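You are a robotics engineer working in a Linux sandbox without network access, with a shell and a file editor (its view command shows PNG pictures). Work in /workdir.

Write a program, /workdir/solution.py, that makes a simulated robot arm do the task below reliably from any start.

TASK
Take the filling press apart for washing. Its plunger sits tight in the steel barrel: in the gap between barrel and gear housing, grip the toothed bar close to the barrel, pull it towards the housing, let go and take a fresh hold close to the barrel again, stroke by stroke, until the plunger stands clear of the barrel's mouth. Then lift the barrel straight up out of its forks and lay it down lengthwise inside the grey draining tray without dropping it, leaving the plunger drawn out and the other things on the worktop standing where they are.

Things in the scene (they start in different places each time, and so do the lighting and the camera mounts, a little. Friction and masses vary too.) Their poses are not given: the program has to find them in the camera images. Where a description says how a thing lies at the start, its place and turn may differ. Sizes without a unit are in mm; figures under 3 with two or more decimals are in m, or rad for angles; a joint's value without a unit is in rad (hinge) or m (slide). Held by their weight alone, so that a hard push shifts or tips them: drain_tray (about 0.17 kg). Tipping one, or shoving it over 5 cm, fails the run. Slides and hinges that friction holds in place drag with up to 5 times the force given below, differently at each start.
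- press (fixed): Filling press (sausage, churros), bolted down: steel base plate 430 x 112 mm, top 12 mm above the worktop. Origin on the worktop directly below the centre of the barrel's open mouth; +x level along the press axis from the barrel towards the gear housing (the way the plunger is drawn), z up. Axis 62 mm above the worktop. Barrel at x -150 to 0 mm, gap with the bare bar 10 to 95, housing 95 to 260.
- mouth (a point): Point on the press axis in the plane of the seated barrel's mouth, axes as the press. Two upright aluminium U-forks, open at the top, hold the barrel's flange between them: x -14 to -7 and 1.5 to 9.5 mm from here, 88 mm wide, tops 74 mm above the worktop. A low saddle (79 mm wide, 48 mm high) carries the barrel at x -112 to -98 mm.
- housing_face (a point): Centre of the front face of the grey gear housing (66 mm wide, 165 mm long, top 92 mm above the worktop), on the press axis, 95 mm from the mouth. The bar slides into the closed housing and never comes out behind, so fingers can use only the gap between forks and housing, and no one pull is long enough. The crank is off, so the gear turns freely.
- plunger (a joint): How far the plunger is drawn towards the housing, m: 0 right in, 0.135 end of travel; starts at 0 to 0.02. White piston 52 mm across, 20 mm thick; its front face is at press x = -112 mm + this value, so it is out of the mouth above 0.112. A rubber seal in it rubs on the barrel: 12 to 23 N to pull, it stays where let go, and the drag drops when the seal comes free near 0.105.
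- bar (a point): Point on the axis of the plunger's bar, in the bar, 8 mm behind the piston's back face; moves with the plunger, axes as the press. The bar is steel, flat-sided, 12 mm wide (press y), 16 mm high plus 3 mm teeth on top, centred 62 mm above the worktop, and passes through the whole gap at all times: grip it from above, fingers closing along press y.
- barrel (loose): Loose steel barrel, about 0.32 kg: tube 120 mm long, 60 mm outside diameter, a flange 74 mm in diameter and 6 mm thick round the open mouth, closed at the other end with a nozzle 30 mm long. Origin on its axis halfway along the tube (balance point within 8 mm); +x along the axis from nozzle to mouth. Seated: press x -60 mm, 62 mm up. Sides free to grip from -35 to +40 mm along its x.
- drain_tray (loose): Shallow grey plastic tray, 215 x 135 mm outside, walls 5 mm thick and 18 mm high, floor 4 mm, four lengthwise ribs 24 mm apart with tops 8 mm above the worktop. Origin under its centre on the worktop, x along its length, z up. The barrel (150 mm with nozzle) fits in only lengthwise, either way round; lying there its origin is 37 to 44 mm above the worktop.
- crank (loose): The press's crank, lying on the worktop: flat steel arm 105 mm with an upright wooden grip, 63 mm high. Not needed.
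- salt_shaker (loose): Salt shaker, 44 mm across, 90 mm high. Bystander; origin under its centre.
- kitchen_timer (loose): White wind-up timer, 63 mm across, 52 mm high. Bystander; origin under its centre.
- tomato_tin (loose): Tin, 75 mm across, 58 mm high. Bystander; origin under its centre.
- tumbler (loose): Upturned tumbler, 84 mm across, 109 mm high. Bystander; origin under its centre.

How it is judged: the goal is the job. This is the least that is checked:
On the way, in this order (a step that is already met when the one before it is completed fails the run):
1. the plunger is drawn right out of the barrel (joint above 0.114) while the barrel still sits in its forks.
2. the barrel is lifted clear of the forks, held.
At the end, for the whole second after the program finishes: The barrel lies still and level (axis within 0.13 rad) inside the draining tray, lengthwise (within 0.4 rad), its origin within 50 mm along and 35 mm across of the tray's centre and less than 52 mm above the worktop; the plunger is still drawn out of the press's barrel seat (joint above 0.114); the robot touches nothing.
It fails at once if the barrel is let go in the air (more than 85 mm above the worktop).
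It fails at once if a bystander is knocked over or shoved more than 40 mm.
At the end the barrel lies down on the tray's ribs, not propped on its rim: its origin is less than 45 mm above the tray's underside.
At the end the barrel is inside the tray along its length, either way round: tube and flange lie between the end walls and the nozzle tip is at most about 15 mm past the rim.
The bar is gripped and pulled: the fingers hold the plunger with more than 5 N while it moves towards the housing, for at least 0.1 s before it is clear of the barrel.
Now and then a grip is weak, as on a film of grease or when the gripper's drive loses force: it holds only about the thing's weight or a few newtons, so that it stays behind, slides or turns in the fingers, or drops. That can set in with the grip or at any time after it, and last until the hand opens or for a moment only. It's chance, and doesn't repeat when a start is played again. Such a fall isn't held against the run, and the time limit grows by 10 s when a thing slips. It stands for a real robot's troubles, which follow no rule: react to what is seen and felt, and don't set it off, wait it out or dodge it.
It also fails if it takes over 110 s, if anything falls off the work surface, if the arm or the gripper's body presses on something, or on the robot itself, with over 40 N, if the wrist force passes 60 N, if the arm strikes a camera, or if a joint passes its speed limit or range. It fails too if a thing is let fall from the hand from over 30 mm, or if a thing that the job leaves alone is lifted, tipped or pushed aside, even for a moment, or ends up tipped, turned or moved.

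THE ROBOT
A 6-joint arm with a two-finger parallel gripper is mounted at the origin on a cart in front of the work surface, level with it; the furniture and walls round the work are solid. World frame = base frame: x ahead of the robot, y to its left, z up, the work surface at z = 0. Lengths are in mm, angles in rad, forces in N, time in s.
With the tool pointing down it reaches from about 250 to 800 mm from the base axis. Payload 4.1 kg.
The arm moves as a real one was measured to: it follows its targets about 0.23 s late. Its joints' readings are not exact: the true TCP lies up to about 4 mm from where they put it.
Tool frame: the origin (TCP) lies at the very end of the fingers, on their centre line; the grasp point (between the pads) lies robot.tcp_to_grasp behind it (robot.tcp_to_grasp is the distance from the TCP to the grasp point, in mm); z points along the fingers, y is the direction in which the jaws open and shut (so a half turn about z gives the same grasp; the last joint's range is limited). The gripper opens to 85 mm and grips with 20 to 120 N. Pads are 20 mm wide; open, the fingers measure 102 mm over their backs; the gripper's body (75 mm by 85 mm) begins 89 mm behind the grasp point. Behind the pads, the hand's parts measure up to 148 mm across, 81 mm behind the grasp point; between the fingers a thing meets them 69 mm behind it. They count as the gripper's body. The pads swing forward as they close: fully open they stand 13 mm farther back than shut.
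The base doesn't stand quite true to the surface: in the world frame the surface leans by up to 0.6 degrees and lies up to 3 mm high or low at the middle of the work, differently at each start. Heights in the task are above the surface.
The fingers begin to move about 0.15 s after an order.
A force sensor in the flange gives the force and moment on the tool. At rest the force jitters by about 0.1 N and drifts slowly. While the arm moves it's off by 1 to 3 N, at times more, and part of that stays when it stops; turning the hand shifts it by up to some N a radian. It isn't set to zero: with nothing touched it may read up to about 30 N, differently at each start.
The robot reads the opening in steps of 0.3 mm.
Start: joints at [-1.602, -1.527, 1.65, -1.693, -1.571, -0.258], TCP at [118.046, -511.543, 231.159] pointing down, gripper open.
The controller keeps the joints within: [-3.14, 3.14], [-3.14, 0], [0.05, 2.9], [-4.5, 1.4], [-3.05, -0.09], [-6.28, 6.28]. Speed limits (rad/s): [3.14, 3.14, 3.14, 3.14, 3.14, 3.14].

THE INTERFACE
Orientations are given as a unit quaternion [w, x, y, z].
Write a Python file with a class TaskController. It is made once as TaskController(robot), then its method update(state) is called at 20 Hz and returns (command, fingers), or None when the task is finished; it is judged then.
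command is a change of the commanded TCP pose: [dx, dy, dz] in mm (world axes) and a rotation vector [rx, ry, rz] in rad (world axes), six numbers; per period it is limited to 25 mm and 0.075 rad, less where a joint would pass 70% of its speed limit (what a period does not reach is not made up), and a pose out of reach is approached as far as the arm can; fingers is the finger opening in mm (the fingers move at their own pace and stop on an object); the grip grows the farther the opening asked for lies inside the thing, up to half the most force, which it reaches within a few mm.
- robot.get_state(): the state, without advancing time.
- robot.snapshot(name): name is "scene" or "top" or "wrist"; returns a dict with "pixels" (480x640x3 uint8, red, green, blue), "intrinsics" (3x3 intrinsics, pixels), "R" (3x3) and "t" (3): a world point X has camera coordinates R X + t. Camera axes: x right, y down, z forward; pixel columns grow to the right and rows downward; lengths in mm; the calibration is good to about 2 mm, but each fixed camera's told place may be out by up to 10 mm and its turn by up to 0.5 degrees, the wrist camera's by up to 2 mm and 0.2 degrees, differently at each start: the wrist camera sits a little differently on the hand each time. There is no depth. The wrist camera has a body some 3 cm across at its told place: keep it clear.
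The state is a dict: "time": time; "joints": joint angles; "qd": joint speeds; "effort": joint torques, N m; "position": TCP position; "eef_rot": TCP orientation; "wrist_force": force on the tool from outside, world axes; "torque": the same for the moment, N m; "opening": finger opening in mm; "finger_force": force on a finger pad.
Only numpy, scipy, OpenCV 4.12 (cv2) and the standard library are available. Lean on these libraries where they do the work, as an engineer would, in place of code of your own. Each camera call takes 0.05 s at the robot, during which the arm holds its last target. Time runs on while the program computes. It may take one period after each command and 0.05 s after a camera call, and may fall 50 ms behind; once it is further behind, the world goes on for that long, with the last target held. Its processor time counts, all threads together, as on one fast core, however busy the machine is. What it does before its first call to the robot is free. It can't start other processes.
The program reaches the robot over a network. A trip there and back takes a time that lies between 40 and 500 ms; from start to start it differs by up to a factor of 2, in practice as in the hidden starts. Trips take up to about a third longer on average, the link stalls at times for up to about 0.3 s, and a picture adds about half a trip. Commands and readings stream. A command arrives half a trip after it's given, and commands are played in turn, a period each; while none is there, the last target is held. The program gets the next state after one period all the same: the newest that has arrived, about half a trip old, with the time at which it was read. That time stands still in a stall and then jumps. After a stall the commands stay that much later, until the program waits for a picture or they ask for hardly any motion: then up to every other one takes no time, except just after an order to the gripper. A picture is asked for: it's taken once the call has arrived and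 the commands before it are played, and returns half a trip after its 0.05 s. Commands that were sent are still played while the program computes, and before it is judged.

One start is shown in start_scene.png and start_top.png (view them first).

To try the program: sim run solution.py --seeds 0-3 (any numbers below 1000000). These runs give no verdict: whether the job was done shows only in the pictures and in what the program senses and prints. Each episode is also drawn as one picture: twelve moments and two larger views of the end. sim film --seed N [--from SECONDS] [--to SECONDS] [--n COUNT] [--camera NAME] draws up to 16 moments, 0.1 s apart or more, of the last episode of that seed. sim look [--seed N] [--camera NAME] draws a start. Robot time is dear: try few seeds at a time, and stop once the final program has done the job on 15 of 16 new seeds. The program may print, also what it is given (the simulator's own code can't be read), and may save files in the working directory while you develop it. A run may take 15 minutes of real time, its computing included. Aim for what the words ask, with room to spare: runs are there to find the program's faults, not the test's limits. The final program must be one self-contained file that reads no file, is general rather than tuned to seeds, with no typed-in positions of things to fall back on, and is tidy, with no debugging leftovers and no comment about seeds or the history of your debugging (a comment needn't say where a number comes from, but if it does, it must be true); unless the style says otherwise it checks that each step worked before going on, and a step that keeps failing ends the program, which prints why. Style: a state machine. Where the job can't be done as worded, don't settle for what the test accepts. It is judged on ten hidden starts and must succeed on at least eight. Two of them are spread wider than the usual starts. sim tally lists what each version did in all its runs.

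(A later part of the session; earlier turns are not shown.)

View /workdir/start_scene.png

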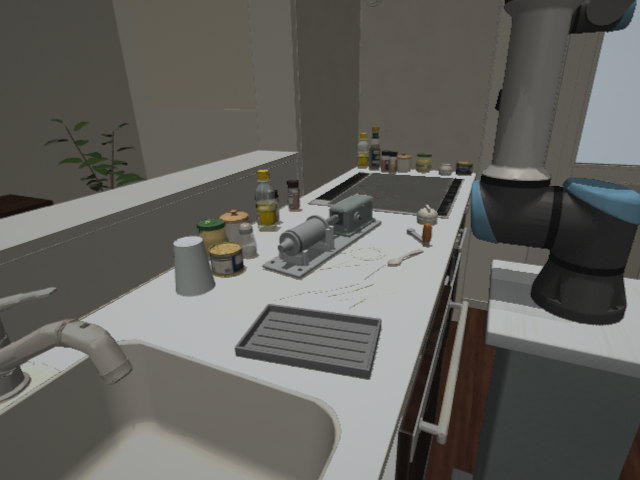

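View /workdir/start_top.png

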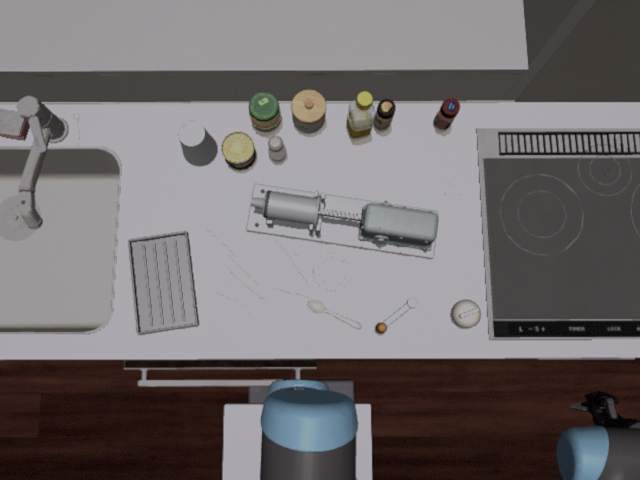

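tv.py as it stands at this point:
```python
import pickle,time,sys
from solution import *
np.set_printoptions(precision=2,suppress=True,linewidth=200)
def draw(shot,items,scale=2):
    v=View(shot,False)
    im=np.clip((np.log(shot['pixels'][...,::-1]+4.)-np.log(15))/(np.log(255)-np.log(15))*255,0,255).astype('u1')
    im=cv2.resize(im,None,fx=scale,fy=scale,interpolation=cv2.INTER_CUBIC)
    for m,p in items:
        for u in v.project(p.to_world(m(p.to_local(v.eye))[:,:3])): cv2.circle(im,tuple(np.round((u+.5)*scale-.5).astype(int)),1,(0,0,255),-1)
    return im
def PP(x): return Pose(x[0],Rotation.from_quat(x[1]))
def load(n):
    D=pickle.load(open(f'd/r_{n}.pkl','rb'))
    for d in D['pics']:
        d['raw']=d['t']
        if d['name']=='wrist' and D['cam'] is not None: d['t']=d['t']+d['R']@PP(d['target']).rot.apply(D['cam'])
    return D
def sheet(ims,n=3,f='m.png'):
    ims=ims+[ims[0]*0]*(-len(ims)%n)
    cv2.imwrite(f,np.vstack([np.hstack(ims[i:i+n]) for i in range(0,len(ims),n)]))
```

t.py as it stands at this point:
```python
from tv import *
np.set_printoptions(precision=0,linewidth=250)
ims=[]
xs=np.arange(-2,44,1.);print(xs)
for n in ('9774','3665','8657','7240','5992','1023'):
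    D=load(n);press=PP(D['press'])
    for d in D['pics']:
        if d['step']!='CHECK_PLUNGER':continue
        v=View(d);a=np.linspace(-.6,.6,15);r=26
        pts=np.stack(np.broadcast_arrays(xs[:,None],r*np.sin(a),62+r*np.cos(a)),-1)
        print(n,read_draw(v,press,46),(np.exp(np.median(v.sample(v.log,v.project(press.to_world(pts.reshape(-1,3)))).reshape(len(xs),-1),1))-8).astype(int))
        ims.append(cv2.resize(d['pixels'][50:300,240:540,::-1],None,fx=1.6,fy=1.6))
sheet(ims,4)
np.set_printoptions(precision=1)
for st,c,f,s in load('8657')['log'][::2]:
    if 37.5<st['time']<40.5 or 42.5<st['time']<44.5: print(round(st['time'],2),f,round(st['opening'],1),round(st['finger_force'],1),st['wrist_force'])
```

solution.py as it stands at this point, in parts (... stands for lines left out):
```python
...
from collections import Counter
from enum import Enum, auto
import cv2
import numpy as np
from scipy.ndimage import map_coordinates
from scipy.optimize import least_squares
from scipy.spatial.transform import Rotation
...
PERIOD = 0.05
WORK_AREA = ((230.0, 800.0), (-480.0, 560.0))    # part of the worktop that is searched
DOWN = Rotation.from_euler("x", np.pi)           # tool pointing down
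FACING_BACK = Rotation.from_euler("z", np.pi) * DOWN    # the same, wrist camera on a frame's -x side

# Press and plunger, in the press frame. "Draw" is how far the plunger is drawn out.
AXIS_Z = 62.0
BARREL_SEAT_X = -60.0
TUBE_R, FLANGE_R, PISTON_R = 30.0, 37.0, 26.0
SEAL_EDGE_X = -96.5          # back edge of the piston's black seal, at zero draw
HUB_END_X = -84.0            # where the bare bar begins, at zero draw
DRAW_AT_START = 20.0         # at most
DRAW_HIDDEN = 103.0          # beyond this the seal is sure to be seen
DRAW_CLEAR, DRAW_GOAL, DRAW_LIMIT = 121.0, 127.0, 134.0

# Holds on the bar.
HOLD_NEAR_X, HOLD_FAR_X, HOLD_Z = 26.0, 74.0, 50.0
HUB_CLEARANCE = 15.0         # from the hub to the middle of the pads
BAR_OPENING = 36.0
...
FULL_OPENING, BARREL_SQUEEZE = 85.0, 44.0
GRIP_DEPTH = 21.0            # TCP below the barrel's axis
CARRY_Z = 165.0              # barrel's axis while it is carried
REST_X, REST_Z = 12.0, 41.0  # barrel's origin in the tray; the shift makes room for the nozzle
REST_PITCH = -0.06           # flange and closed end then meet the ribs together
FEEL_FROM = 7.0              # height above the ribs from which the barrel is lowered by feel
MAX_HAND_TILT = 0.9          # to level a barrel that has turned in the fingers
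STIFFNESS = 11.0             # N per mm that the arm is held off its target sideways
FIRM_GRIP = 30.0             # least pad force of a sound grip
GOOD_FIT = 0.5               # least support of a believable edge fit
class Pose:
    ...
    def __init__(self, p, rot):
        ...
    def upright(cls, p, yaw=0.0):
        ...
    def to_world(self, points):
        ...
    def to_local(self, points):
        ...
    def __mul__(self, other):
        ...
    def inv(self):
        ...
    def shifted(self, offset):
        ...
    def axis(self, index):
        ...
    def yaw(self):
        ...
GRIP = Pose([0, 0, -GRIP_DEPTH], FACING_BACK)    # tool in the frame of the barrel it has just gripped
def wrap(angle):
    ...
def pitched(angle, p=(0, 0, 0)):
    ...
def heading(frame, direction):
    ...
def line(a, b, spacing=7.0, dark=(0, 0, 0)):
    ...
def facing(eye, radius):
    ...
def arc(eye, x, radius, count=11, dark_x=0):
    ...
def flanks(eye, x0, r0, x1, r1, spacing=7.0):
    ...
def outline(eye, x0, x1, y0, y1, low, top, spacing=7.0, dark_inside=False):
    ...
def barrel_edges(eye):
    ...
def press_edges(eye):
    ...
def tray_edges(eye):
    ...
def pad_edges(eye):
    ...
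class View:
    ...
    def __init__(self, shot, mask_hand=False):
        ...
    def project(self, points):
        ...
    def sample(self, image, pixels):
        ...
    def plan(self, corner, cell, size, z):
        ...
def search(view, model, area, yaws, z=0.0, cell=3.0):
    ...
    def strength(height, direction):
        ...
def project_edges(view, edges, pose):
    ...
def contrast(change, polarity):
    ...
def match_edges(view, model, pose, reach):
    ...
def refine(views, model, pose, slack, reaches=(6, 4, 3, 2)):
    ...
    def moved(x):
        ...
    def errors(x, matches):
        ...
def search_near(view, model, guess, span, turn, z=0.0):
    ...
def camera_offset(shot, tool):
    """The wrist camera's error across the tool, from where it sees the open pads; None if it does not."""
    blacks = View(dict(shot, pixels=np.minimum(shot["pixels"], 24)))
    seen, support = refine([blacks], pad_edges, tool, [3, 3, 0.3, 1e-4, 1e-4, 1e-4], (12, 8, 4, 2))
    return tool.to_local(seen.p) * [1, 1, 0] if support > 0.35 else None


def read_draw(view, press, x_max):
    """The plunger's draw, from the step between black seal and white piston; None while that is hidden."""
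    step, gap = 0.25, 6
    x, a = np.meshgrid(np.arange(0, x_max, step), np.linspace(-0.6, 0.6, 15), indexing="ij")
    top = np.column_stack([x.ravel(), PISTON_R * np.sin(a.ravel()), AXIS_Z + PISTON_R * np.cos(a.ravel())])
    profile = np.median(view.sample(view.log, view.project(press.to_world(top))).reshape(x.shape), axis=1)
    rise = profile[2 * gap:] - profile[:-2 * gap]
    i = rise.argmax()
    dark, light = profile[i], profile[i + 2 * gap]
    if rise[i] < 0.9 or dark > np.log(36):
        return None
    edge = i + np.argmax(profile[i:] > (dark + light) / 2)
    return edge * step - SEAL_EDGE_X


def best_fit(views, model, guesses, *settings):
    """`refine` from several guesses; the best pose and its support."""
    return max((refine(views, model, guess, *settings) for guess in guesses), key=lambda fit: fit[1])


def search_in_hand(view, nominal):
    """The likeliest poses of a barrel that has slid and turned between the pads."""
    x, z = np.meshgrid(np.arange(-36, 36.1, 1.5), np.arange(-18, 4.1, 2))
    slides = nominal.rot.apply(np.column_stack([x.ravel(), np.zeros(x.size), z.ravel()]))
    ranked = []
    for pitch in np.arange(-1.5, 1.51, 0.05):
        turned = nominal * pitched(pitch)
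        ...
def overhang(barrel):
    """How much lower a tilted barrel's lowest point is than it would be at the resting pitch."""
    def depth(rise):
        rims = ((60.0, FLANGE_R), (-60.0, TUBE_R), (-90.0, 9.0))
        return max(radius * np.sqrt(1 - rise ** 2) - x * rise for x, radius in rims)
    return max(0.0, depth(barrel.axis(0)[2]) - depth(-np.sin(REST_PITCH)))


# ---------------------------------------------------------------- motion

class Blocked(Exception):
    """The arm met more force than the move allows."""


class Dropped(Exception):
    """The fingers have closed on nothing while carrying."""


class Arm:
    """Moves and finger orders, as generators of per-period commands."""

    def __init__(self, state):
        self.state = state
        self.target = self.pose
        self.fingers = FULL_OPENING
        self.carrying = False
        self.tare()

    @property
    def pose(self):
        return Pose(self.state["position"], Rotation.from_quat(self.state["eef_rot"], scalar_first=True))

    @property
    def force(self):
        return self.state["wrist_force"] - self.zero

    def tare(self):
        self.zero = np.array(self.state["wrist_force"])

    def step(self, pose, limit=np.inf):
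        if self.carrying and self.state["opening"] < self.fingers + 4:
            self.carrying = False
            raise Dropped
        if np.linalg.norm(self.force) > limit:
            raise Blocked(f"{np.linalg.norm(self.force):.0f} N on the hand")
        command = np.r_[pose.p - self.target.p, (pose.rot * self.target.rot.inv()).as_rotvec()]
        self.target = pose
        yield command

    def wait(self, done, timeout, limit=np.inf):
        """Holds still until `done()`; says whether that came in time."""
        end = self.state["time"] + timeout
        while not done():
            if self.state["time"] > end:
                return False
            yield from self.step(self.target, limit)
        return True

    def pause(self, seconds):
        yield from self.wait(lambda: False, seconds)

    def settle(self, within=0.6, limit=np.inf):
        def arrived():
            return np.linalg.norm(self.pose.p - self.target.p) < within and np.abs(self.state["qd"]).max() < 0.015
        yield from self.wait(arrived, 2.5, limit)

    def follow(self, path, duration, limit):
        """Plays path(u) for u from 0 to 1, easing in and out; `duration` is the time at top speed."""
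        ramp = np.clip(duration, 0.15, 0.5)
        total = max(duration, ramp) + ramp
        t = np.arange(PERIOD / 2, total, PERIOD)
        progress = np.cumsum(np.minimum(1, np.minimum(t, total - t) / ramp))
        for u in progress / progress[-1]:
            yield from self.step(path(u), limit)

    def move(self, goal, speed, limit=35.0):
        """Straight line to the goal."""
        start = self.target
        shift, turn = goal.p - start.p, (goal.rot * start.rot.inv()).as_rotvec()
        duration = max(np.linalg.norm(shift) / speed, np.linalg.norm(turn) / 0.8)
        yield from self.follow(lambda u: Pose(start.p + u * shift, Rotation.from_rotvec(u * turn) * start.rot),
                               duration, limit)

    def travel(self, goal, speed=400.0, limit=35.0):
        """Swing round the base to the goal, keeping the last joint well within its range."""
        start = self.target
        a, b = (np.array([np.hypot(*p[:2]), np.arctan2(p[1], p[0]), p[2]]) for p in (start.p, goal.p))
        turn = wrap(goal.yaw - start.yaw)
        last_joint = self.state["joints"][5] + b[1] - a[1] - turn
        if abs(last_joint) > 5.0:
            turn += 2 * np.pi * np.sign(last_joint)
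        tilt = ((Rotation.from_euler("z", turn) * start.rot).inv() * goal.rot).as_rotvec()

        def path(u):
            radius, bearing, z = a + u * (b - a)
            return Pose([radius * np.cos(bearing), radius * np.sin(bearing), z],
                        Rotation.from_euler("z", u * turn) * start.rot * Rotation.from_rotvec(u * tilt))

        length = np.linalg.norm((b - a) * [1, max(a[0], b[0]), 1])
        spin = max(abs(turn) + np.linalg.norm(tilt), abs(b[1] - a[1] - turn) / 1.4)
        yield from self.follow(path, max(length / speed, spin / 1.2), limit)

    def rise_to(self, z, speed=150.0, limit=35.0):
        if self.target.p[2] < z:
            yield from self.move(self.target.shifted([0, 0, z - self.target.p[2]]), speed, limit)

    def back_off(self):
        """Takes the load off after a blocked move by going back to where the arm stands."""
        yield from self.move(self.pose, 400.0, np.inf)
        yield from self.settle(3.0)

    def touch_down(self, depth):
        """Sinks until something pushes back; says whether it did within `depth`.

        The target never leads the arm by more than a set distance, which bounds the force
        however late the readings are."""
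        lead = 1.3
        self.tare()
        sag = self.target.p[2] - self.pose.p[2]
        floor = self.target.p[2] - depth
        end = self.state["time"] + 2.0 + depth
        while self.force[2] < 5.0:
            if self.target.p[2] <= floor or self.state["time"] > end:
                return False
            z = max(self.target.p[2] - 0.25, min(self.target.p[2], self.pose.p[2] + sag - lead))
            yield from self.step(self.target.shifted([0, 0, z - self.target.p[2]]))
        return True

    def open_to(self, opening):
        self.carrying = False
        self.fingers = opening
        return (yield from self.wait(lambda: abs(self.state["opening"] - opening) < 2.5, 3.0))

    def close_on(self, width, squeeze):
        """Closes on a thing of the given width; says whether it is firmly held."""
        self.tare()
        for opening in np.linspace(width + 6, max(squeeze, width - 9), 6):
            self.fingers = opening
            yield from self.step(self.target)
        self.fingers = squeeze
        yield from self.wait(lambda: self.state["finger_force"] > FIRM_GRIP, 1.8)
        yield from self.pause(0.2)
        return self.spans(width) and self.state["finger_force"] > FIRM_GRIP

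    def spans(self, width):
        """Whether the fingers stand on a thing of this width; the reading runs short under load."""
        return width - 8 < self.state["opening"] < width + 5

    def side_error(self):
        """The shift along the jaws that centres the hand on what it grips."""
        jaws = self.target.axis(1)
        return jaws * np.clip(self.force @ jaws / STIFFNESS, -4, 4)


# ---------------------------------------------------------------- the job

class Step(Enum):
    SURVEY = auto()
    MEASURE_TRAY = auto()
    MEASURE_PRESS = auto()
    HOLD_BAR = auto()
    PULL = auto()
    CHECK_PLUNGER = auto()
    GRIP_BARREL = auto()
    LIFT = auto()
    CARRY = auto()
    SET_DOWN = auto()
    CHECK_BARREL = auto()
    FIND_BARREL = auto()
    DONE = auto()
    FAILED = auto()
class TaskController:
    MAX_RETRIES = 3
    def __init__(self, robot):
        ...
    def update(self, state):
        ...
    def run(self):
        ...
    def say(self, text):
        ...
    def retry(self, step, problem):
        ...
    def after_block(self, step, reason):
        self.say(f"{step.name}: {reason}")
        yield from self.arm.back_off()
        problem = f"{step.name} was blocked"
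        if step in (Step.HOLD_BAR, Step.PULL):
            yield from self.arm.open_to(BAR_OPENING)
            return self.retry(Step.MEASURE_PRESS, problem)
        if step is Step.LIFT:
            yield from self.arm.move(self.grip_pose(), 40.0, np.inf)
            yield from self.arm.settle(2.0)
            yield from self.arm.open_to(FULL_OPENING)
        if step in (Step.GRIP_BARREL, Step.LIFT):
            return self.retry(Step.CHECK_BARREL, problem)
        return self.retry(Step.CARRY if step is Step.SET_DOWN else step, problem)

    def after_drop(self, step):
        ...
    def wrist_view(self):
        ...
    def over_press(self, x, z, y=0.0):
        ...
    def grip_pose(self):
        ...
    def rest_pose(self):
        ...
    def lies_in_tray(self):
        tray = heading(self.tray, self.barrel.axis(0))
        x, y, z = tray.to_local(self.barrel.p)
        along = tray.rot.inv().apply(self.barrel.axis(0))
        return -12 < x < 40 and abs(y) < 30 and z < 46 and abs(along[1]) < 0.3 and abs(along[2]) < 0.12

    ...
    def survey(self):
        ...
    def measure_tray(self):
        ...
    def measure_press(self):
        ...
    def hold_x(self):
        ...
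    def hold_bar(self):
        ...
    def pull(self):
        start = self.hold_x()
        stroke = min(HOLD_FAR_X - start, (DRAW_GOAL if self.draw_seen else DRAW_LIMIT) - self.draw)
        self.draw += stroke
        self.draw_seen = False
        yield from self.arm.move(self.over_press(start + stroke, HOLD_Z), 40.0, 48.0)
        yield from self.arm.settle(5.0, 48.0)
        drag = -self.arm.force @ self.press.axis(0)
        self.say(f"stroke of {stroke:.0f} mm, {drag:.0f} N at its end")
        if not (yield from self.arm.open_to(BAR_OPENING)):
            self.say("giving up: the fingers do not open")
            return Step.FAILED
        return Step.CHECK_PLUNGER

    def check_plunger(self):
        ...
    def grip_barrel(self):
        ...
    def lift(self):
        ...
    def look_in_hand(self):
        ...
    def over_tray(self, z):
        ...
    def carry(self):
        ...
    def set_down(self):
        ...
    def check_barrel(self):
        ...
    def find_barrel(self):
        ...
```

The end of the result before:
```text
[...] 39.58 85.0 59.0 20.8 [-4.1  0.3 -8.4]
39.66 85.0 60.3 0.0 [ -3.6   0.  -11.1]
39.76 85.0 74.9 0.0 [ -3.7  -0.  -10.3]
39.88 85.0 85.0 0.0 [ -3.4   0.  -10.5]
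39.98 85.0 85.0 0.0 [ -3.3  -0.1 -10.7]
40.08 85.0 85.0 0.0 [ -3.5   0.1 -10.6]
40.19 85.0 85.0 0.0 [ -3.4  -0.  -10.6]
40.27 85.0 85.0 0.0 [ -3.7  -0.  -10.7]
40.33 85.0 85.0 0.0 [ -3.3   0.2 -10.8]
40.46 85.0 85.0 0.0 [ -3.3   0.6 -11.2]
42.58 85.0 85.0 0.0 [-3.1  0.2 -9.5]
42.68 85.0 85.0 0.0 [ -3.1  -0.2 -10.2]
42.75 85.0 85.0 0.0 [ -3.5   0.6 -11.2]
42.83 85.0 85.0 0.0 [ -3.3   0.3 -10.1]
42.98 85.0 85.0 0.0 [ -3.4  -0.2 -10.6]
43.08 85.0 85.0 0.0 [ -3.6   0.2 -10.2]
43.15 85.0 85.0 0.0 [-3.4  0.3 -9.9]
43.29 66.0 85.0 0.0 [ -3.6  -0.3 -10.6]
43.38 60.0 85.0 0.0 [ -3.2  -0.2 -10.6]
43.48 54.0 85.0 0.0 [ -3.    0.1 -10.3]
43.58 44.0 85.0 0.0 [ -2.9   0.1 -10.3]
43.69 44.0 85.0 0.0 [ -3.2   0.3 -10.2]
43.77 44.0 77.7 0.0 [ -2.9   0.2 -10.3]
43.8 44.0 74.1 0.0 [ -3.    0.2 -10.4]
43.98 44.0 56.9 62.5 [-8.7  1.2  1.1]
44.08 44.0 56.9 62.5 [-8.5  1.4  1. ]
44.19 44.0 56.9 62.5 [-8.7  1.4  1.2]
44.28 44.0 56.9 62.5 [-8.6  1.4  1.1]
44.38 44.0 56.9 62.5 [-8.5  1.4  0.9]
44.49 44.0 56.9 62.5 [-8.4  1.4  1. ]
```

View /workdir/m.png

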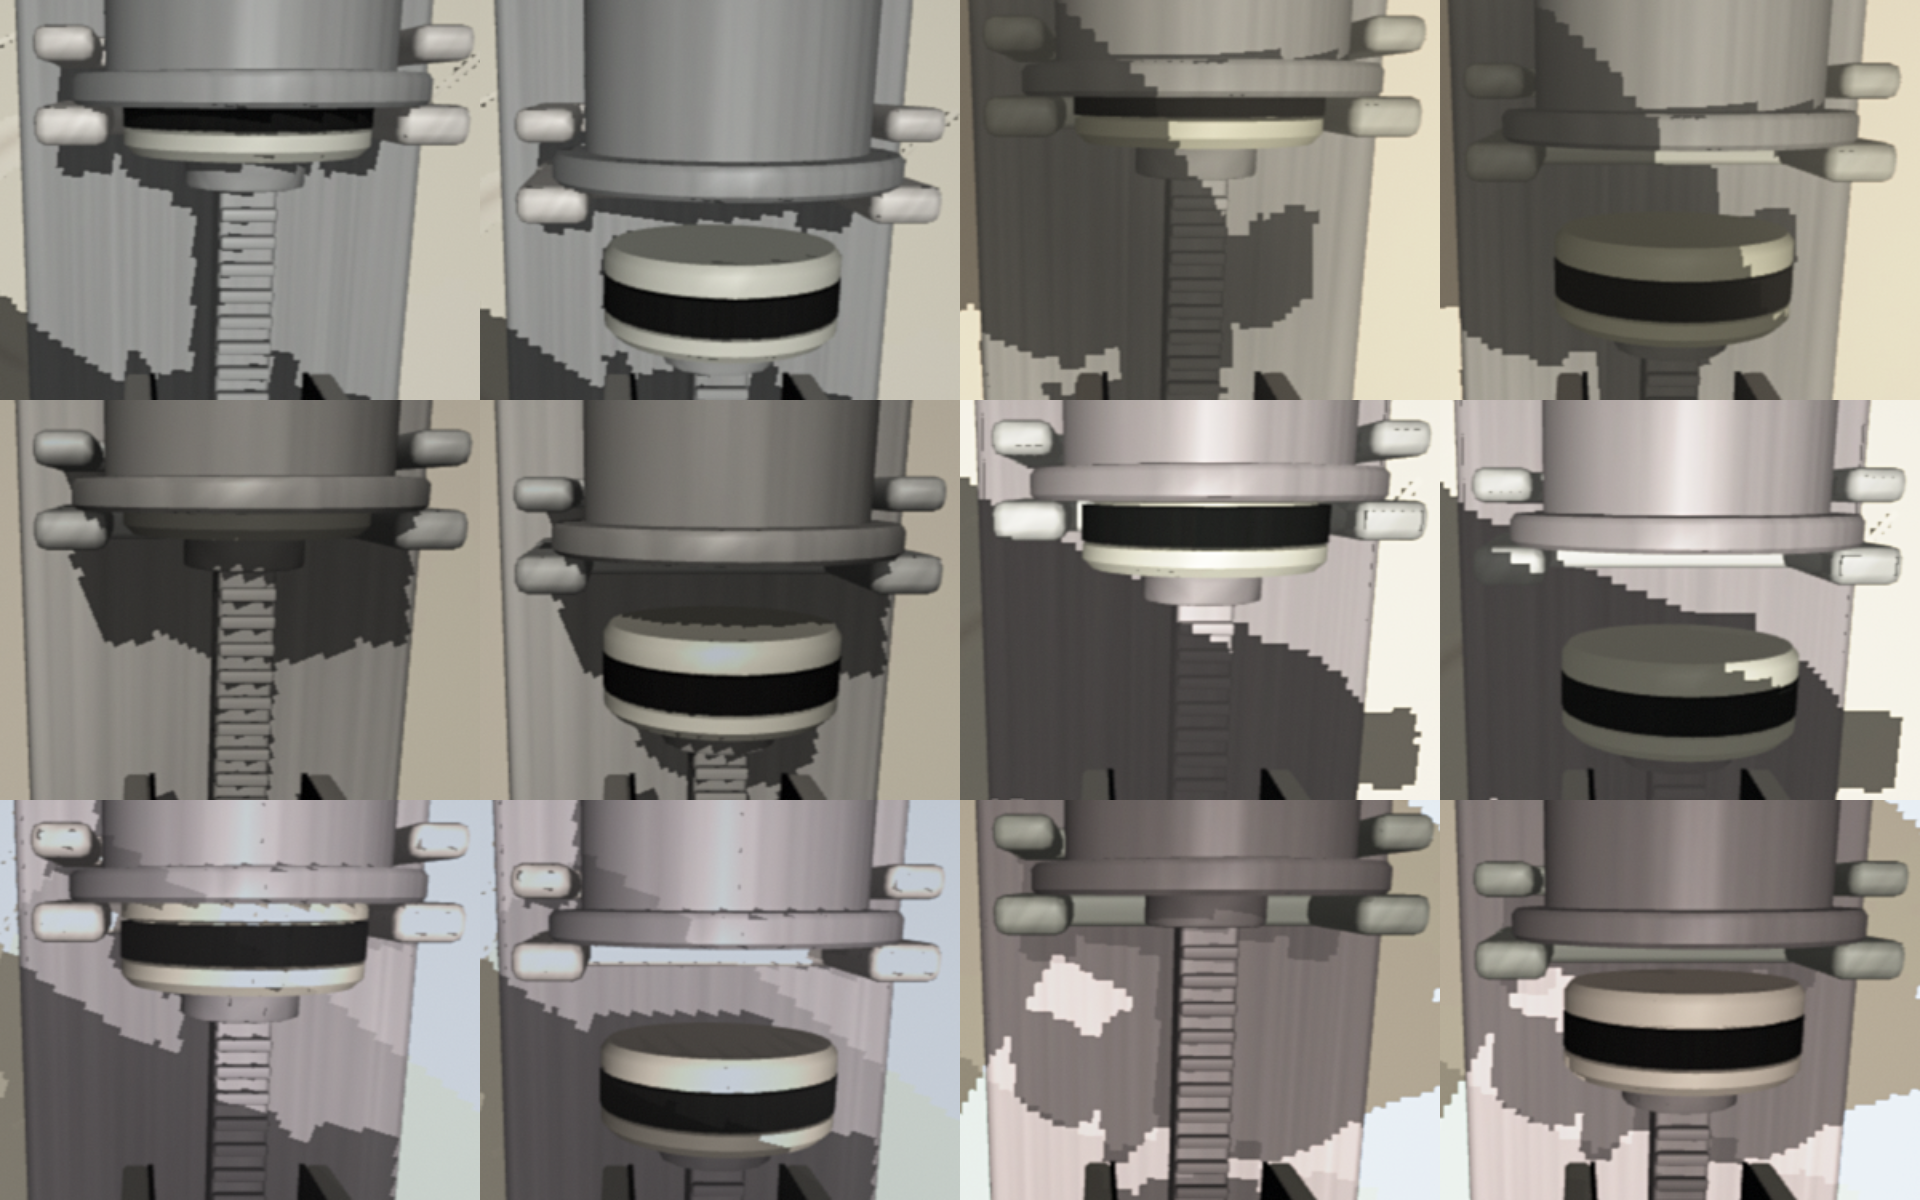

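```bash
cd /workdir; python3 - <<'E'
s=open('solution.py').read()
def rep(a,b):
    global s
    assert s.count(a)==1,(s.count(a),a)
    s=s.replace(a,b)
a=s.index("def read_draw"); b=s.index("def best_fit")
s=s[:a]+'''def read_draw(view, press, x_max):
    """The plunger's draw, from the black seal on the white piston; None while the seal is hidden."""
    xs, angles = np.arange(-4, x_max, 0.25), np.linspace(-0.6, 0.6, 15)
    x, a = (grid.ravel() for grid in np.meshgrid(xs, angles, indexing="ij"))
    top = press.to_world(np.column_stack([x, PISTON_R * np.sin(a), AXIS_Z + PISTON_R * np.cos(a)]))
    profile = np.median(view.sample(view.log, view.project(top)).reshape(len(xs), -1), axis=1)

    def level(x):
        return np.interp(x, xs, profile)

    # Try each place for the seal's back edge. Where the seal is half out, the flange bounds it in front.
    back = xs[(xs > 4.5) & (xs < x_max - 2)]
    front = np.maximum(back - SEAL_WIDTH, 2.0)
    dark = np.max(level(np.linspace(front + 1.5, back - 1.2, 6)), axis=0)
    rise, fall = level(back + 1.5) - dark, level(front - 2) - dark
    merit = np.where((rise > 0.85) & (fall > 0.4), rise + 0.5 * fall, 0)
    if merit.max() == 0:
        return None
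    return np.mean(back[merit > 0.95 * merit.max()]) - SEAL_EDGE_X


'''+s[b:]
rep("SEAL_EDGE_X = -96.5          # back edge of the piston's black seal, at zero draw\n","SEAL_EDGE_X = -97.5          # back edge of the piston's black seal, at zero draw\nSEAL_WIDTH = 8.0\n")
rep("DRAW_HIDDEN = 103.0 ","DRAW_HIDDEN = 106.0 ")
rep("PISTON_R = 30.0, 37.0, 26.0","PISTON_R = 30.0, 37.0, 26.0")
rep("return self.retry(Step.MEASURE_PRESS, problem)","return self.retry(Step.CHECK_PLUNGER if step is Step.PULL else Step.MEASURE_PRESS, problem)")
rep("return -12 < x < 40 and abs(y) < 30 and z < 46 and abs(along[1]) < 0.3 and abs(along[2]) < 0.12","return -20 < x < 38 and abs(y) < 30 and z < 46 and abs(along[1]) < 0.3 and abs(along[2]) < 0.15")
open('solution.py','w').write(s)
E
cat > t.py <<'E'
from tv import *
import glob
for f in sorted(glob.glob('d/r_*')):
    D=load(f[4:8]);press=PP(D['press'])
    print(f,[read_draw(View(d),press,min(46,press.to_local(d['target'][0])[0]-18)) for d in D['pics'] if d['step']=='CHECK_PLUNGER'],[read_draw(View(d),press,46) for d in D['pics'] if d['step']=='MEASURE_PRESS'])
E
python3 t.py
cat > stage_tail.py <<'E'

_Dev = TaskController
class TaskController(_Dev):
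    staged = False
    def grip_pose(s):
        g = super().grip_pose()
        if MODE[0] == 'tilt' and not s.staged: return s.barrel * pitched(MODE[1], [MODE[2], 0, MODE[3]]) * GRIP
        return g
    def carry(s):
        if MODE[0] == 'table' and not s.staged:
            s.staged = True
            b = Pose.upright([*MODE[1], s.press.p[2] + 45], MODE[2])
            yield from s.arm.travel((b * GRIP).shifted([0, 0, 120]), 300.)
            yield from s.arm.move(b * GRIP, 120.); yield from s.arm.settle()
            yield from s.arm.open_to(85.); print('staged drop')
            raise Dropped
        return (yield from super().carry())
    def rest_pose(s):
        r = super().rest_pose()
        if MODE[0] == 'askew' and not s.staged: return r * Pose.upright([0, 12, 14], 0.7)
        return r
    def check_barrel(s):
        s.staged = True
        return (yield from super().check_barrel())
E
mk(){ (cat solution.py dev_tail.py; echo "MODE=$2"; cat stage_tail.py) > $1; }
mk st1.py "('tilt',0.5,8,4)"; mk st2.py "('table',(430,20),2.4)"; mk st3.py "('askew',)"
sim run st1.py --seeds 6; sim run st2.py --seeds 1; sim run st3.py --seeds 7
```

```text
d/r_1023.pkl [None, np.float64(122.75)] [None, None]
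d/r_3665.pkl [np.float64(102.625), np.float64(132.375)] [None, None]
d/r_5992.pkl [np.float64(109.625), np.float64(134.125)] [None, None, np.float64(134.125), np.float64(133.875)]
d/r_7240.pkl [np.float64(107.5), np.float64(134.75)] [None, None]
d/r_8657.pkl [None, np.float64(128.875)] [None, None]
d/r_9774.pkl [np.float64(103.375), np.float64(127.125)] [None, np.float64(102.625)]
seed 6: ran (62.86 s, 3.09 s of it while the program computed)
  peaks (forces smoothed over 0.04 s; joint_speed as a share of its limit): {'wrist_N': 18.58, 'joint_speed': 0.48}
  printed:
          search press_edges [524. -87.   0.] -1.33 0.81
          search tray_edges [401. 198.   0.] 2.88 0.96
           MEASURE_TRAY [('pad', array([371.45, 226.  , 236.09]), 0.71), ('tra', array([402.77, 200.83,   5.3 ]), 0.8), ('tra', array([402.77, 200.83,   5.3 ]), 0.8)] [-0.79  0.6  -0.  ]
           MEASURE_PRESS [('pre', array([526.57, -82.67,   6.05]), 0.84), ('pre', array([526.79, -82.94,   6.27]), 0.8)] 
           side -0.4 [-1.94 -4.44  7.1 ]
     22.0 s  stroke of 48 mm, 12 N at its end
           side -0.04 [-1.87 -0.4   5.06]
     27.8 s  stroke of 48 mm, 13 N at its end
     28.6 s  plunger drawn 107 mm
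           side -0.02 [-1.3  -0.19  3.7 ]
     33.6 s  stroke of 20 mm, 8 N at its end
     34.4 s  plunger drawn 126 mm
           barrel grip [  4.85  -1.27 -11.4 ] 56.419999999999995 61.92649562883162
     44.9 s  the barrel has moved in the hand: 10 mm, 0.51 rad
           in hand [0.26, 0.25, 0.79, 0.12, 0.78, 0.49, 0.78, 0.63, 0.37, 0.18]
           in hand [0.75]
           touch at 0.2
           final [0.85, 0.83, 0.7, 0.72, 0.82, 0.81, 0.81, 0.53, 0.6, 0.73] [ 9.37  0.21 41.6 ] [ 1.   -0.    0.08] tray moved [3.44 0.58 0.36]
     60.6 s  finished
    d/r_0418.pkl SURVEY@0 MEASURE_TRAY@0 MEASURE_PRESS@10 HOLD_BAR@16 PULL@20 CHECK_PLUNGER@23 HOLD_BAR@23 PULL@26 CHECK_PLUNGER@29 HOLD_BAR@29 PULL@32 CHECK_PLUNGER@34 GRIP_BARREL@34 LIFT@40 CARRY@45 SET_DOWN@49 CHECK_BARREL@56
seed 6 drawn, picture: /workdir/pics/film_11_6.png
1 run
seed 1: ran (80.59 s, 3.56 s of it while the program computed)
  peaks (forces smoothed over 0.04 s; joint_speed as a share of its limit): {'wrist_N': 20.17, 'joint_speed': 0.47}
  printed:
          search press_edges [590. -78.   0.] -1.64 0.86
          search tray_edges [422. 204.   0.] 3.09 0.89
           MEASURE_TRAY [('pad', array([386.51, 227.17, 234.97]), 0.46), ('tra', array([430.39, 191.47,   1.51]), 0.77), ('tra', array([430.39, 191.47,   1.52]), 0.77)] [-1.66 -1.28  0.  ]
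           MEASURE_PRESS [('pre', array([600.07, -93.03,   2.95]), 0.82), ('pre', array([600.51, -93.55,   1.63]), 0.78)] 
           side -0.45 [-1.2  -4.97  6.43]
     20.0 s  stroke of 48 mm, 12 N at its end
           side -0.08 [-1.3  -0.92  3.85]
     25.3 s  stroke of 48 mm, 13 N at its end
     25.9 s  plunger drawn 103 mm
           side 0.08 [-0.01  0.84  2.44]
     30.3 s  stroke of 24 mm, 8 N at its end
     30.9 s  plunger drawn 126 mm
           barrel grip [ 0.87 -1.3  -9.41] 56.67999999999999 63.11133147217333
           in hand [0.77]
    staged drop
     45.1 s  the barrel slipped out; next: FIND_BARREL
          search barrel_edges [422.  33.  42.] 2.36 0.9
     55.8 s  the barrel does not lie in the tray; next: GRIP_BARREL
           final [0.85, 0.85, 0.55, 0.56, 0.84, 0.84, 0.84, 0.52, 0.54] [-15.21 171.33  34.75] [ 0.8  -0.6   0.07] tray moved [0. 0. 0.]
           barrel grip [ -4.6    2.55 -16.53] 56.94 60.10153849354538
           in hand [0.76]
           in hand [0.73]
           touch at 2.0
           final [0.77, 0.78, 0.49, 0.67, 0.78, 0.78, 0.79, 0.37, 0.55, 0.7] [ 9.24 -0.02 41.49] [1.   0.   0.08] tray moved [2.76 1.37 0.11]
     78.7 s  finished
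    d/r_3665.pkl SURVEY@0 MEASURE_TRAY@0 MEASURE_PRESS@9 HOLD_BAR@14 PULL@18 CHECK_PLUNGER@21 HOLD_BAR@21 PULL@23 CHECK_PLUNGER@26 HOLD_BAR@26 PULL@29 CHECK_PLUNGER@31 GRIP_BARREL@31 LIFT@36 CARRY@40 FIND_BARREL@45 CHECK_BARREL@49 GRIP_BARREL@56 LIFT@60 CARRY@64 SET_DOWN@69 CHECK_BARREL@74
seed 1 drawn, picture: /workdir/pics/film_12_1.png
1 run
seed 7: ran (86.18 s, 3.18 s of it while the program computed)
  peaks (forces smoothed over 0.04 s; joint_speed as a share of its limit): {'wrist_N': 15.64, 'joint_speed': 0.46}
  printed:
          search press_edges [542. -87.   0.] -1.71 0.9
          search tray_edges [509. 177.   0.] 3.04 0.95
           MEASURE_TRAY [('pad', array([475.79, 201.09, 235.35]), 0.79), ('tra', array([509.45, 176.98,   3.75]), 0.82), ('tra', array([509.45, 176.98,   3.77]), 0.82)] [-0.54 -0.48 -0.  ]
           MEASURE_PRESS [('pre', array([539.17, -89.63,   4.01]), 0.83), ('pre', array([539.36, -89.64,   3.05]), 0.81)] 
           side -0.69 [-0.64 -7.56  8.98]
     21.3 s  stroke of 48 mm, 8 N at its end
           side -0.19 [-0.6  -2.06  4.38]
     27.0 s  stroke of 48 mm, 4 N at its end
     27.7 s  plunger drawn 110 mm
           side 0.18 [-1.1   1.99  3.46]
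     32.0 s  stroke of 17 mm, 4 N at its end
     32.6 s  plunger drawn 126 mm
           barrel grip [  0.96  -5.24 -13.27] 56.94 61.57341673591873
           in hand [0.77]
           in hand [0.7]
           touch at -5.3
     60.7 s  the barrel does not lie in the tray; next: GRIP_BARREL
           final [0.74, 0.79, 0.77, 0.58, 0.76, 0.59, 0.75, 0.7, 0.43, 0.7] [ 8.11  5.62 43.02] [0.81 0.57 0.11] tray moved [3.51 3.34 0.84]
           barrel grip [  0.49  -0.93 -10.62] 56.94 62.01456376584247
     69.8 s  the barrel has moved in the hand: 6 mm, 0.01 rad
           in hand [0.74]
           in hand [0.75]
           touch at 1.6
           final [0.69, 0.77, 0.78, 0.66, 0.74, 0.56, 0.73, 0.74, 0.46, 0.69] [10.48 -0.81 41.85] [1.   0.   0.08] tray moved [ 1.05 -1.08  0.01]
     83.9 s  finished
    d/r_7003.pkl SURVEY@0 MEASURE_TRAY@0 MEASURE_PRESS@10 HOLD_BAR@15 PULL@19 CHECK_PLUNGER@22 HOLD_BAR@22 PULL@25 CHECK_PLUNGER@28 HOLD_BAR@28 PULL@31 CHECK_PLUNGER@33 GRIP_BARREL@33 LIFT@38 CARRY@42 SET_DOWN@47 CHECK_BARREL@56 GRIP_BARREL@61 LIFT@65 CARRY@70 SET_DOWN@73 CHECK_BARREL@79
seed 7 drawn, picture: /workdir/pics/film_13_7.png
1 run
```

View /workdir/pics/film_12_1.png

```bash
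cd /workdir; cat solution.py dev_tail.py > dev.py; sim run dev.py --seeds 10-17 | cut -c1-330
```

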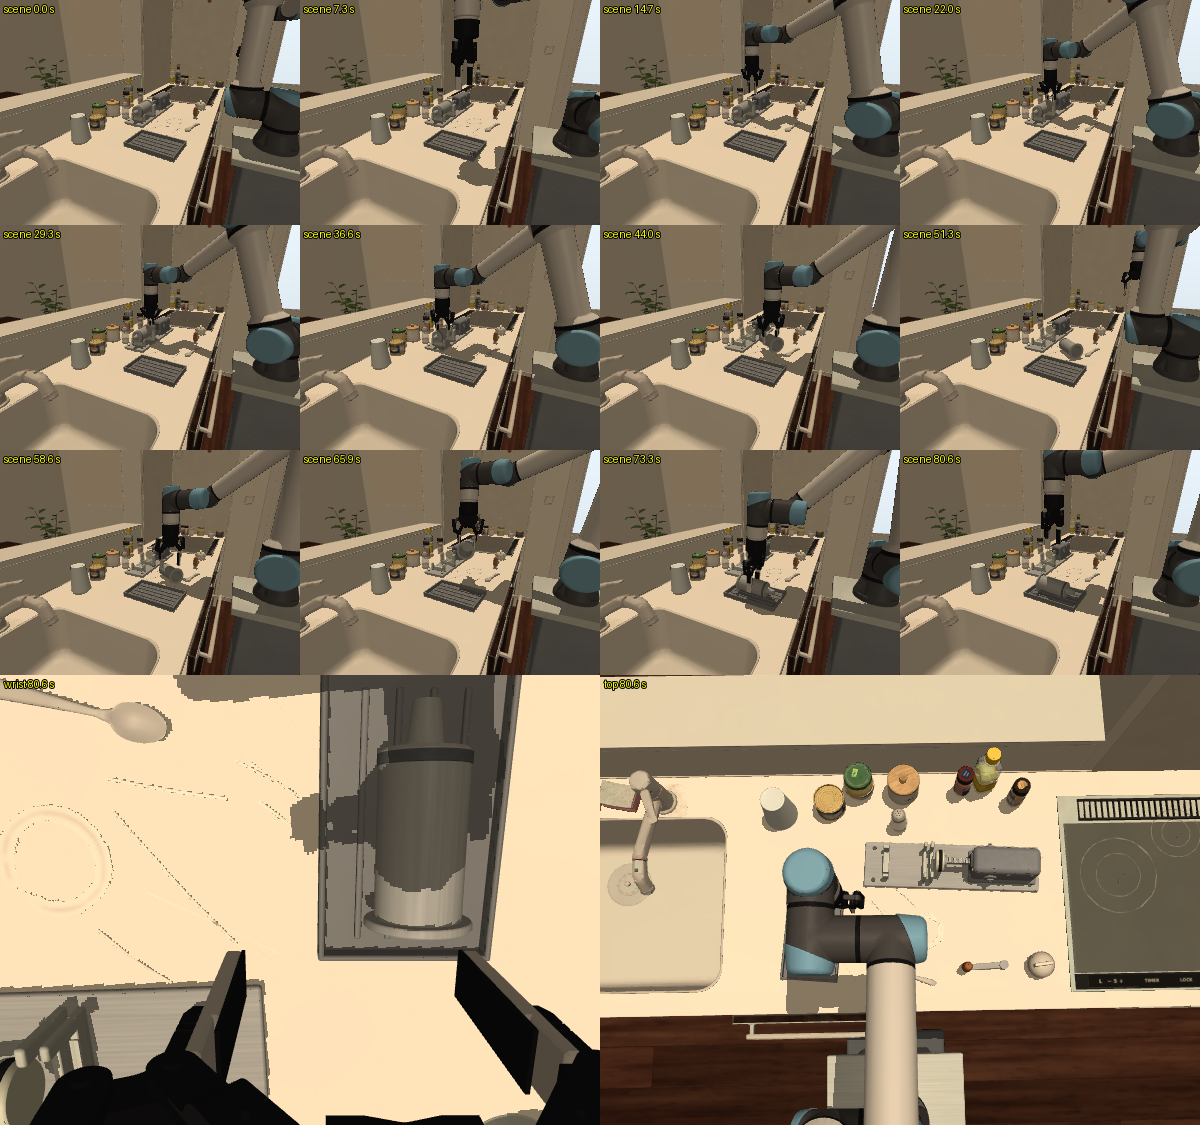

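```text
seed 10: ran (57.51 s, 2.04 s of it while the program computed)
  peaks (forces smoothed over 0.04 s; joint_speed as a share of its limit): {'wrist_N': 16.27, 'joint_speed': 0.49}
  printed:
          search press_edges [ 575. -114.    0.] -1.82 0.89
          search tray_edges [431. 237.   0.] 0.05 0.86
           MEASURE_TRAY [('pad', array([393.31, 256.3 , 234.51]), 0.83), ('tra', array([434.36, 234.51,   2.58]), 0.79), ('tra', array([434.36, 234.51,   2.59]), 0.78)] [-1.63 -1.25  0.  ]
           MEASURE_PRESS [('pre', array([ 577.09, -119.74,    2.46]), 0.84), ('pre', array([ 577.27, -120.07,    1.74]), 0.78)] 
           side -0.4 [ 0.25 -4.43  6.4 ]
     19.6 s  stroke of 48 mm, 13 N at its end
           side -0.07 [-0.77 -0.75  3.73]
     25.1 s  stroke of 48 mm, 14 N at its end
     25.7 s  piston still in the barrel
           side 0.07 [-0.74  0.79  2.7 ]
     30.5 s  stroke of 28 mm, 11 N at its end
     31.2 s  plunger drawn 126 mm
           barrel grip [-0.61 -1.45 -9.07] 56.94 63.41248153417837
           in hand [0.8]
           in hand [0.72]
           touch at 0.8
           final [0.74, 0.83, 0.7, 0.53, 0.81, 0.64, 0.81, 0.75, 0.38, 0.69] [ 9.56 -0.65 42.32] [1.   0.   0.06] tray moved [2.99 1.34 0.37]
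     55.4 s  finished
    d/r_9457.pkl SURVEY@0 MEASURE_TRAY@0 MEASURE_PRESS@9 HOLD_BAR@14 PULL@17 CHECK_PLUNGER@20 HOLD_BAR@20 PULL@23 CHECK_PLUNGER@26 HOLD_BAR@26 PULL@29 CHECK_PLUNGER@31 GRIP_BARREL@31 LIFT@37 CARRY@41 SET_DOWN@45 CHECK_BARREL@51
seed 11: ran (55.94 s, 2.04 s of it while the program computed)
  peaks (forces smoothed over 0.04 s; joint_speed as a share of its limit): {'wrist_N': 19.29, 'joint_speed': 0.46}
  printed:
          search press_edges [554. -78.   0.] -1.5 0.85
          search tray_edges [458. 171.   0.] 0.1 0.99
           MEASURE_TRAY [('pad', array([419.01, 186.31, 234.93]), 0.87), ('tra', array([467.75, 172.32,  -3.07]), 0.78), ('tra', array([467.76, 172.32,  -3.06]), 0.78)] [-2.17  0.7   0.  ]
           MEASURE_PRESS [('pre', array([568.6 , -78.07,   0.11]), 0.85), ('pre', array([568.85, -78.38,  -0.41]), 0.82)] 
           side -0.98 [ -1.8  -10.83  10.42]
     19.6 s  stroke of 48 mm, 9 N at its end
           side 0.0 [-0.85  0.01  4.51]
     25.2 s  stroke of 48 mm, 5 N at its end
     25.8 s  plunger drawn 112 mm
           side 0.05 [-1.34  0.6   3.45]
     29.8 s  stroke of 15 mm, 8 N at its end
     30.5 s  plunger drawn 126 mm
           barrel grip [  2.43  -3.81 -11.86] 56.94 61.6381439610268
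           in hand [0.81]
           in hand [0.73]
           touch at 1.6
           final [0.84, 0.82, 0.66, 0.71, 0.81, 0.81, 0.81, 0.52, 0.61, 0.72] [ 4.49 -0.54 42.53] [ 0.99 -0.01  0.1 ] tray moved [8.06 3.95 0.22]
     53.9 s  finished
    d/r_7363.pkl SURVEY@0 MEASURE_TRAY@0 MEASURE_PRESS@9 HOLD_BAR@14 PULL@17 CHECK_PLUNGER@20 HOLD_BAR@20 PULL@23 CHECK_PLUNGER@26 HOLD_BAR@26 PULL@29 CHECK_PLUNGER@30 GRIP_BARREL@30 LIFT@36 CARRY@40 SET_DOWN@44 CHECK_BARREL@49
seed 12: ran (54.78 s, 2.08 s of it while the program computed)
  peaks (forces smoothed over 0.04 s; joint_speed as a share of its limit): {'wrist_N': 16.75, 'joint_speed': 0.5}
  printed:
          search press_edges [530. -33.   0.] -1.68 0.82
          search tray_edges [509. 288.   0.] 2.93 0.98
           MEASURE_TRAY [('pad', array([479.02, 314.99, 236.1 ]), 0.83), ('tra', array([508.3 , 283.31,   1.22]), 0.78), ('tra', array([508.24, 283.32,   1.23]), 0.77)] [ 0.07 -0.17 -0.  ]
           MEASURE_PRESS [('pre', array([534.41, -42.32,   5.51]), 0.84), ('pre', array([534.66, -42.71,   5.46]), 0.77)] 
           side -0.29 [-0.24 -3.14  5.94]
     19.6 s  stroke of 48 mm, 14 N at its end
           side 0.01 [-0.35  0.06  4.02]
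     24.8 s  stroke of 48 mm, 10 N at its end
     25.4 s  plunger drawn 110 mm
           side 0.07 [-0.72  0.73  3.5 ]
     29.4 s  stroke of 16 mm, 9 N at its end
     30.0 s  plunger drawn 125 mm
           barrel grip [  0.5   -1.51 -11.83] 56.67999999999999 62.17296665468827
           in hand [0.82]
           in hand [0.75]
           touch at 2.8
           final [0.81, 0.82, 0.63, 0.63, 0.71, 0.71, 0.72, 0.52, 0.55, 0.69] [ 9.76 -0.15 41.41] [ 0.99 -0.    0.1 ] tray moved [3.82 0.67 0.55]
     52.8 s  finished
    d/r_4910.pkl SURVEY@0 MEASURE_TRAY@0 MEASURE_PRESS@9 HOLD_BAR@14 PULL@17 CHECK_PLUNGER@20 HOLD_BAR@20 PULL@23 CHECK_PLUNGER@25 HOLD_BAR@25 PULL@28 CHECK_PLUNGER@30 GRIP_BARREL@30 LIFT@35 CARRY@39 SET_DOWN@43 CHECK_BARREL@48
seed 13: ran (53.43 s, 2.07 s of it while the program computed)
  peaks (forces smoothed over 0.04 s; joint_speed as a share of its limit): {'wrist_N': 13.73, 'joint_speed': 0.52}
  printed:
          search press_edges [ 560. -129.    0.] -2.02 0.86
          search tray_edges [530. 207.   0.] 2.93 0.95
           MEASURE_TRAY [('pad', array([498.84, 232.72, 235.48]), 0.53), ('tra', array([520.91, 202.05,   2.6 ]), 0.79), ('tra', array([520.91, 202.05,   2.61]), 0.79)] [-0.83  1.32 -0.  ]
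           MEASURE_PRESS [('pre', array([ 553.02, -133.2 ,    4.22]), 0.82), ('pre', array([ 553.06, -133.56,    3.47]), 0.76)] 
           side -0.55 [ 0.51 -6.06  8.24]
     18.8 s  stroke of 48 mm, 10 N at its end
           side -0.1 [-0.22 -1.08  4.54]
     24.2 s  stroke of 48 mm, 7 N at its end
     24.8 s  plunger drawn 112 mm
           side 0.12 [-0.2   1.31  2.95]
     28.6 s  stroke of 15 mm, 5 N at its end
     29.1 s  plunger drawn 126 mm
           barrel grip [ -0.43  -4.51 -11.59] 56.67999999999999 62.097832818380994
           in hand [0.76]
           in hand [0.76]
           touch at 2.1
           final [0.86, 0.85, 0.72, 0.72, 0.77, 0.76, 0.77, 0.71, 0.56, 0.66] [12.01 -0.11 41.31] [1.   0.   0.08] tray moved [2.05 2.04 0.35]
     51.5 s  finished
    d/r_5614.pkl SURVEY@0 MEASURE_TRAY@0 MEASURE_PRESS@8 HOLD_BAR@13 PULL@17 CHECK_PLUNGER@19 HOLD_BAR@19 PULL@22 CHECK_PLUNGER@25 HOLD_BAR@25 PULL@27 CHECK_PLUNGER@29 GRIP_BARREL@29 LIFT@34 CARRY@38 SET_DOWN@42 CHECK_BARREL@47
seed 14: ran (55.29 s, 2.32 s of it while the program computed)
  peaks (forces smoothed over 0.04 s; joint_speed as a share of its limit): {'wrist_N': 15.9, 'joint_speed': 0.45}
  printed:
          search press_edges [587. -12.   0.] -1.12 0.92
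          search tray_edges [434. 246.   0.] 0.05 0.9
           MEASURE_TRAY [('pad', array([395.95, 263.41, 235.02]), 0.27), ('pad', array([371.42, 157.84, 165.  ]), 0.04), ('tra', array([437.36, 233.97,  -0.3 ]), 0.72), ('tra', array([437.37, 233.97,  -0.27]), 0.72)] None
           MEASURE_PRESS [('pre', array([592.06, -27.39,   4.17]), 0.79), ('pre', array([592.62, -27.67,   3.15]), 0.74)] 
           side -0.74 [-2.23 -8.19  8.51]
     19.6 s  stroke of 48 mm, 7 N at its end
           side -0.18 [-1.37 -1.95  4.5 ]
     24.9 s  stroke of 48 mm, 7 N at its end
     25.6 s  plunger drawn 103 mm
           side -0.04 [-1.48 -0.49  4.14]
     30.2 s  stroke of 24 mm, 3 N at its end
     30.8 s  plunger drawn 127 mm
           barrel grip [  2.68  -5.61 -13.28] 56.94 61.70069171646645
           in hand [0.77]
           in hand [0.69]
           touch at 1.7
           final [0.43, 0.8, 0.74, 0.7, 0.67, 0.75, 0.75, 0.7, 0.65, 0.49, 0.69] [ 7.    0.28 41.4 ] [1.   0.   0.07] tray moved [4.48 2.2  0.13]
     53.2 s  finished
    d/r_1136.pkl SURVEY@0 MEASURE_TRAY@0 MEASURE_PRESS@9 HOLD_BAR@14 PULL@17 CHECK_PLUNGER@20 HOLD_BAR@20 PULL@23 CHECK_PLUNGER@26 HOLD_BAR@26 PULL@28 CHECK_PLUNGER@31 GRIP_BARREL@31 LIFT@36 CARRY@40 SET_DOWN@44 CHECK_BARREL@49
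seed 15: ran (57.29 s, 2.33 s of it while the program computed)
  peaks (forces smoothed over 0.04 s; joint_speed as a share of its limit): {'wrist_N': 13.91, 'joint_speed': 0.49}
  printed:
          search press_edges [617.  33.   0.] -1.64 0.8
          search tray_edges [452. 297.   0.] 0.16 0.92
           MEASURE_TRAY [('pad', array([413.02, 312.74, 235.  ]), 0.31), ('pad', array([392.38, 215.13, 165.97]), 0.73), ('tra', array([452.96, 292.19,  -1.36]), 0.58), ('tra', array([452.27, 293.83,   4.23]), 0.51)] [-0.65 -1.84 -0.  ]
           MEASURE_PRESS [('pre', array([623.61,  23.6 ,   3.29]), 0.83), ('pre', array([624.12,  23.46,   1.84]), 0.78)] 
           side -0.45 [ 0.21 -4.96  6.81]
     20.5 s  stroke of 48 mm, 8 N at its end
           side -0.04 [ 0.25 -0.45  3.49]
     26.1 s  stroke of 48 mm, 5 N at its end
     26.7 s  plunger drawn 111 mm
           side 0.11 [0.3  1.18 2.36]
     31.0 s  stroke of 16 mm, 4 N at its end
     31.6 s  plunger drawn 126 mm
           barrel grip [-0.14 -2.11 -9.18] 56.67999999999999 63.193993081910094
           in hand [0.79]
           in hand [0.74]
           touch at 4.2
           final [0.79, 0.8, 0.71, 0.64, 0.74, 0.7, 0.74, 0.71, 0.55, 0.7] [ 8.85 -1.55 42.03] [ 1.   -0.01  0.09] tray moved [4.39 1.24 3.33]
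     55.0 s  finished
    d/r_3915.pkl SURVEY@0 MEASURE_TRAY@0 MEASURE_PRESS@10 HOLD_BAR@14 PULL@18 CHECK_PLUNGER@21 HOLD_BAR@21 PULL@24 CHECK_PLUNGER@27 HOLD_BAR@27 PULL@30 CHECK_PLUNGER@32 GRIP_BARREL@32 LIFT@37 CARRY@41 SET_DOWN@46 CHECK_BARREL@50
seed 16: ran (56.38 s, 2.98 s of it while the program computed)
  peaks (forces smoothed over 0.04 s; joint_speed as a share of its limit): {'wrist_N': 21.19, 'joint_speed': 0.49}
  printed:
          search press_edges [ 542. -105.    0.] -1.4 0.84
          search tray_edges [476. 204.   0.] 3.09 0.91
           MEASURE_TRAY [('pad', array([439.85, 226.13, 235.01]), 0.36), ('tra', array([482.49, 212.17,   3.55]), 0.8), ('tra', array([482.5 , 212.17,   3.57]), 0.8)] [-2.26 -0.21 -0.  ]
           MEASURE_PRESS [('pre', array([550.08, -96.65,   5.82]), 0.77), ('pre', array([550.17, -98.2 ,   6.74]), 0.79)] 
           side -0.6 [-2.26 -6.56  8.27]
     20.5 s  stroke of 48 mm, 13 N at its end
           side -0.05 [-0.71 -0.53  5.21]
     25.8 s  stroke of 48 mm, 13 N at its end
     26.4 s  plunger drawn 106 mm
           side 0.04 [-0.84  0.42  4.49]
     30.7 s  stroke of 21 mm, 8 N at its end
     31.4 s  plunger drawn 126 mm
           barrel grip [  2.39  -4.22 -13.77] 56.67999999999999 61.444770873386005
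           in hand [0.78]
           in hand [0.73]
           touch at 2.2
           final [0.84, 0.66, 0.77, 0.64, 0.77, 0.77, 0.54, 0.76, 0.47, 0.73] [11.08  0.38 41.37] [1.   0.01 0.09] tray moved [2.32 2.47 0.44]
     54.2 s  finished
    d/r_7723.pkl SURVEY@0 MEASURE_TRAY@0 MEASURE_PRESS@10 HOLD_BAR@15 PULL@18 CHECK_PLUNGER@21 HOLD_BAR@21 PULL@24 CHECK_PLUNGER@26 HOLD_BAR@26 PULL@29 CHECK_PLUNGER@31 GRIP_BARREL@31 LIFT@37 CARRY@41 SET_DOWN@44 CHECK_BARREL@50
seed 17: ran (56.88 s, 2.36 s of it while the program computed)
  peaks (forces smoothed over 0.04 s; joint_speed as a share of its limit): {'wrist_N': 20.43, 'joint_speed': 0.52}
  printed:
          search press_edges [539. -90.   0.] -1.64 0.86
          search tray_edges [440. 309.   0.] 2.93 0.99
           MEASURE_TRAY [('pad', array([410.44, 335.98, 236.35]), 0.83), ('tra', array([450.55, 302.62,   5.41]), 0.77), ('tra', array([446.06, 303.62,   5.42]), 0.69)] [ 0.48 -0.25 -0.  ]
           MEASURE_PRESS [('pre', array([550.93, -96.77,   5.41]), 0.86), ('pre', array([551.35, -96.85,   4.29]), 0.79)] 
           side -0.79 [-1.09 -8.64  9.51]
     20.3 s  stroke of 48 mm, 13 N at its end
           side -0.07 [-1.04 -0.76  4.05]
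     25.7 s  stroke of 48 mm, 13 N at its end
     26.4 s  plunger drawn 107 mm
           side 0.12 [-1.    1.3   3.39]
     31.0 s  stroke of 20 mm, 9 N at its end
     31.6 s  plunger drawn 126 mm
           barrel grip [  1.42  -5.48 -13.31] 56.67999999999999 61.54039881301287
           in hand [0.81]
           in hand [0.71]
           touch at 2.1
           final [0.7, 0.8, 0.78, 0.6, 0.78, 0.71, 0.77, 0.78, 0.48, 0.71] [10.16 -0.38 41.76] [1.   0.01 0.08] tray moved [3.09 2.26 0.61]
     54.7 s  finished
    d/r_1593.pkl SURVEY@0 MEASURE_TRAY@0 MEASURE_PRESS@9 HOLD_BAR@14 PULL@18 CHECK_PLUNGER@21 HOLD_BAR@21 PULL@24 CHECK_PLUNGER@26 HOLD_BAR@26 PULL@30 CHECK_PLUNGER@32 GRIP_BARREL@32 LIFT@37 CARRY@41 SET_DOWN@45 CHECK_BARREL@50
seed 10 drawn, picture: /workdir/pics/film_21_10.png
seed 11 drawn, picture: /workdir/pics/film_21_11.png
seed 12 drawn, picture: /workdir/pics/film_21_12.png
seed 13 drawn, picture: /workdir/pics/film_21_13.png
seed 14 drawn, picture: /workdir/pics/film_21_14.png
seed 15 drawn, picture: /workdir/pics/film_21_15.png
seed 16 drawn, picture: /workdir/pics/film_21_16.png
seed 17 drawn, picture: /workdir/pics/film_21_17.png
8 run
```

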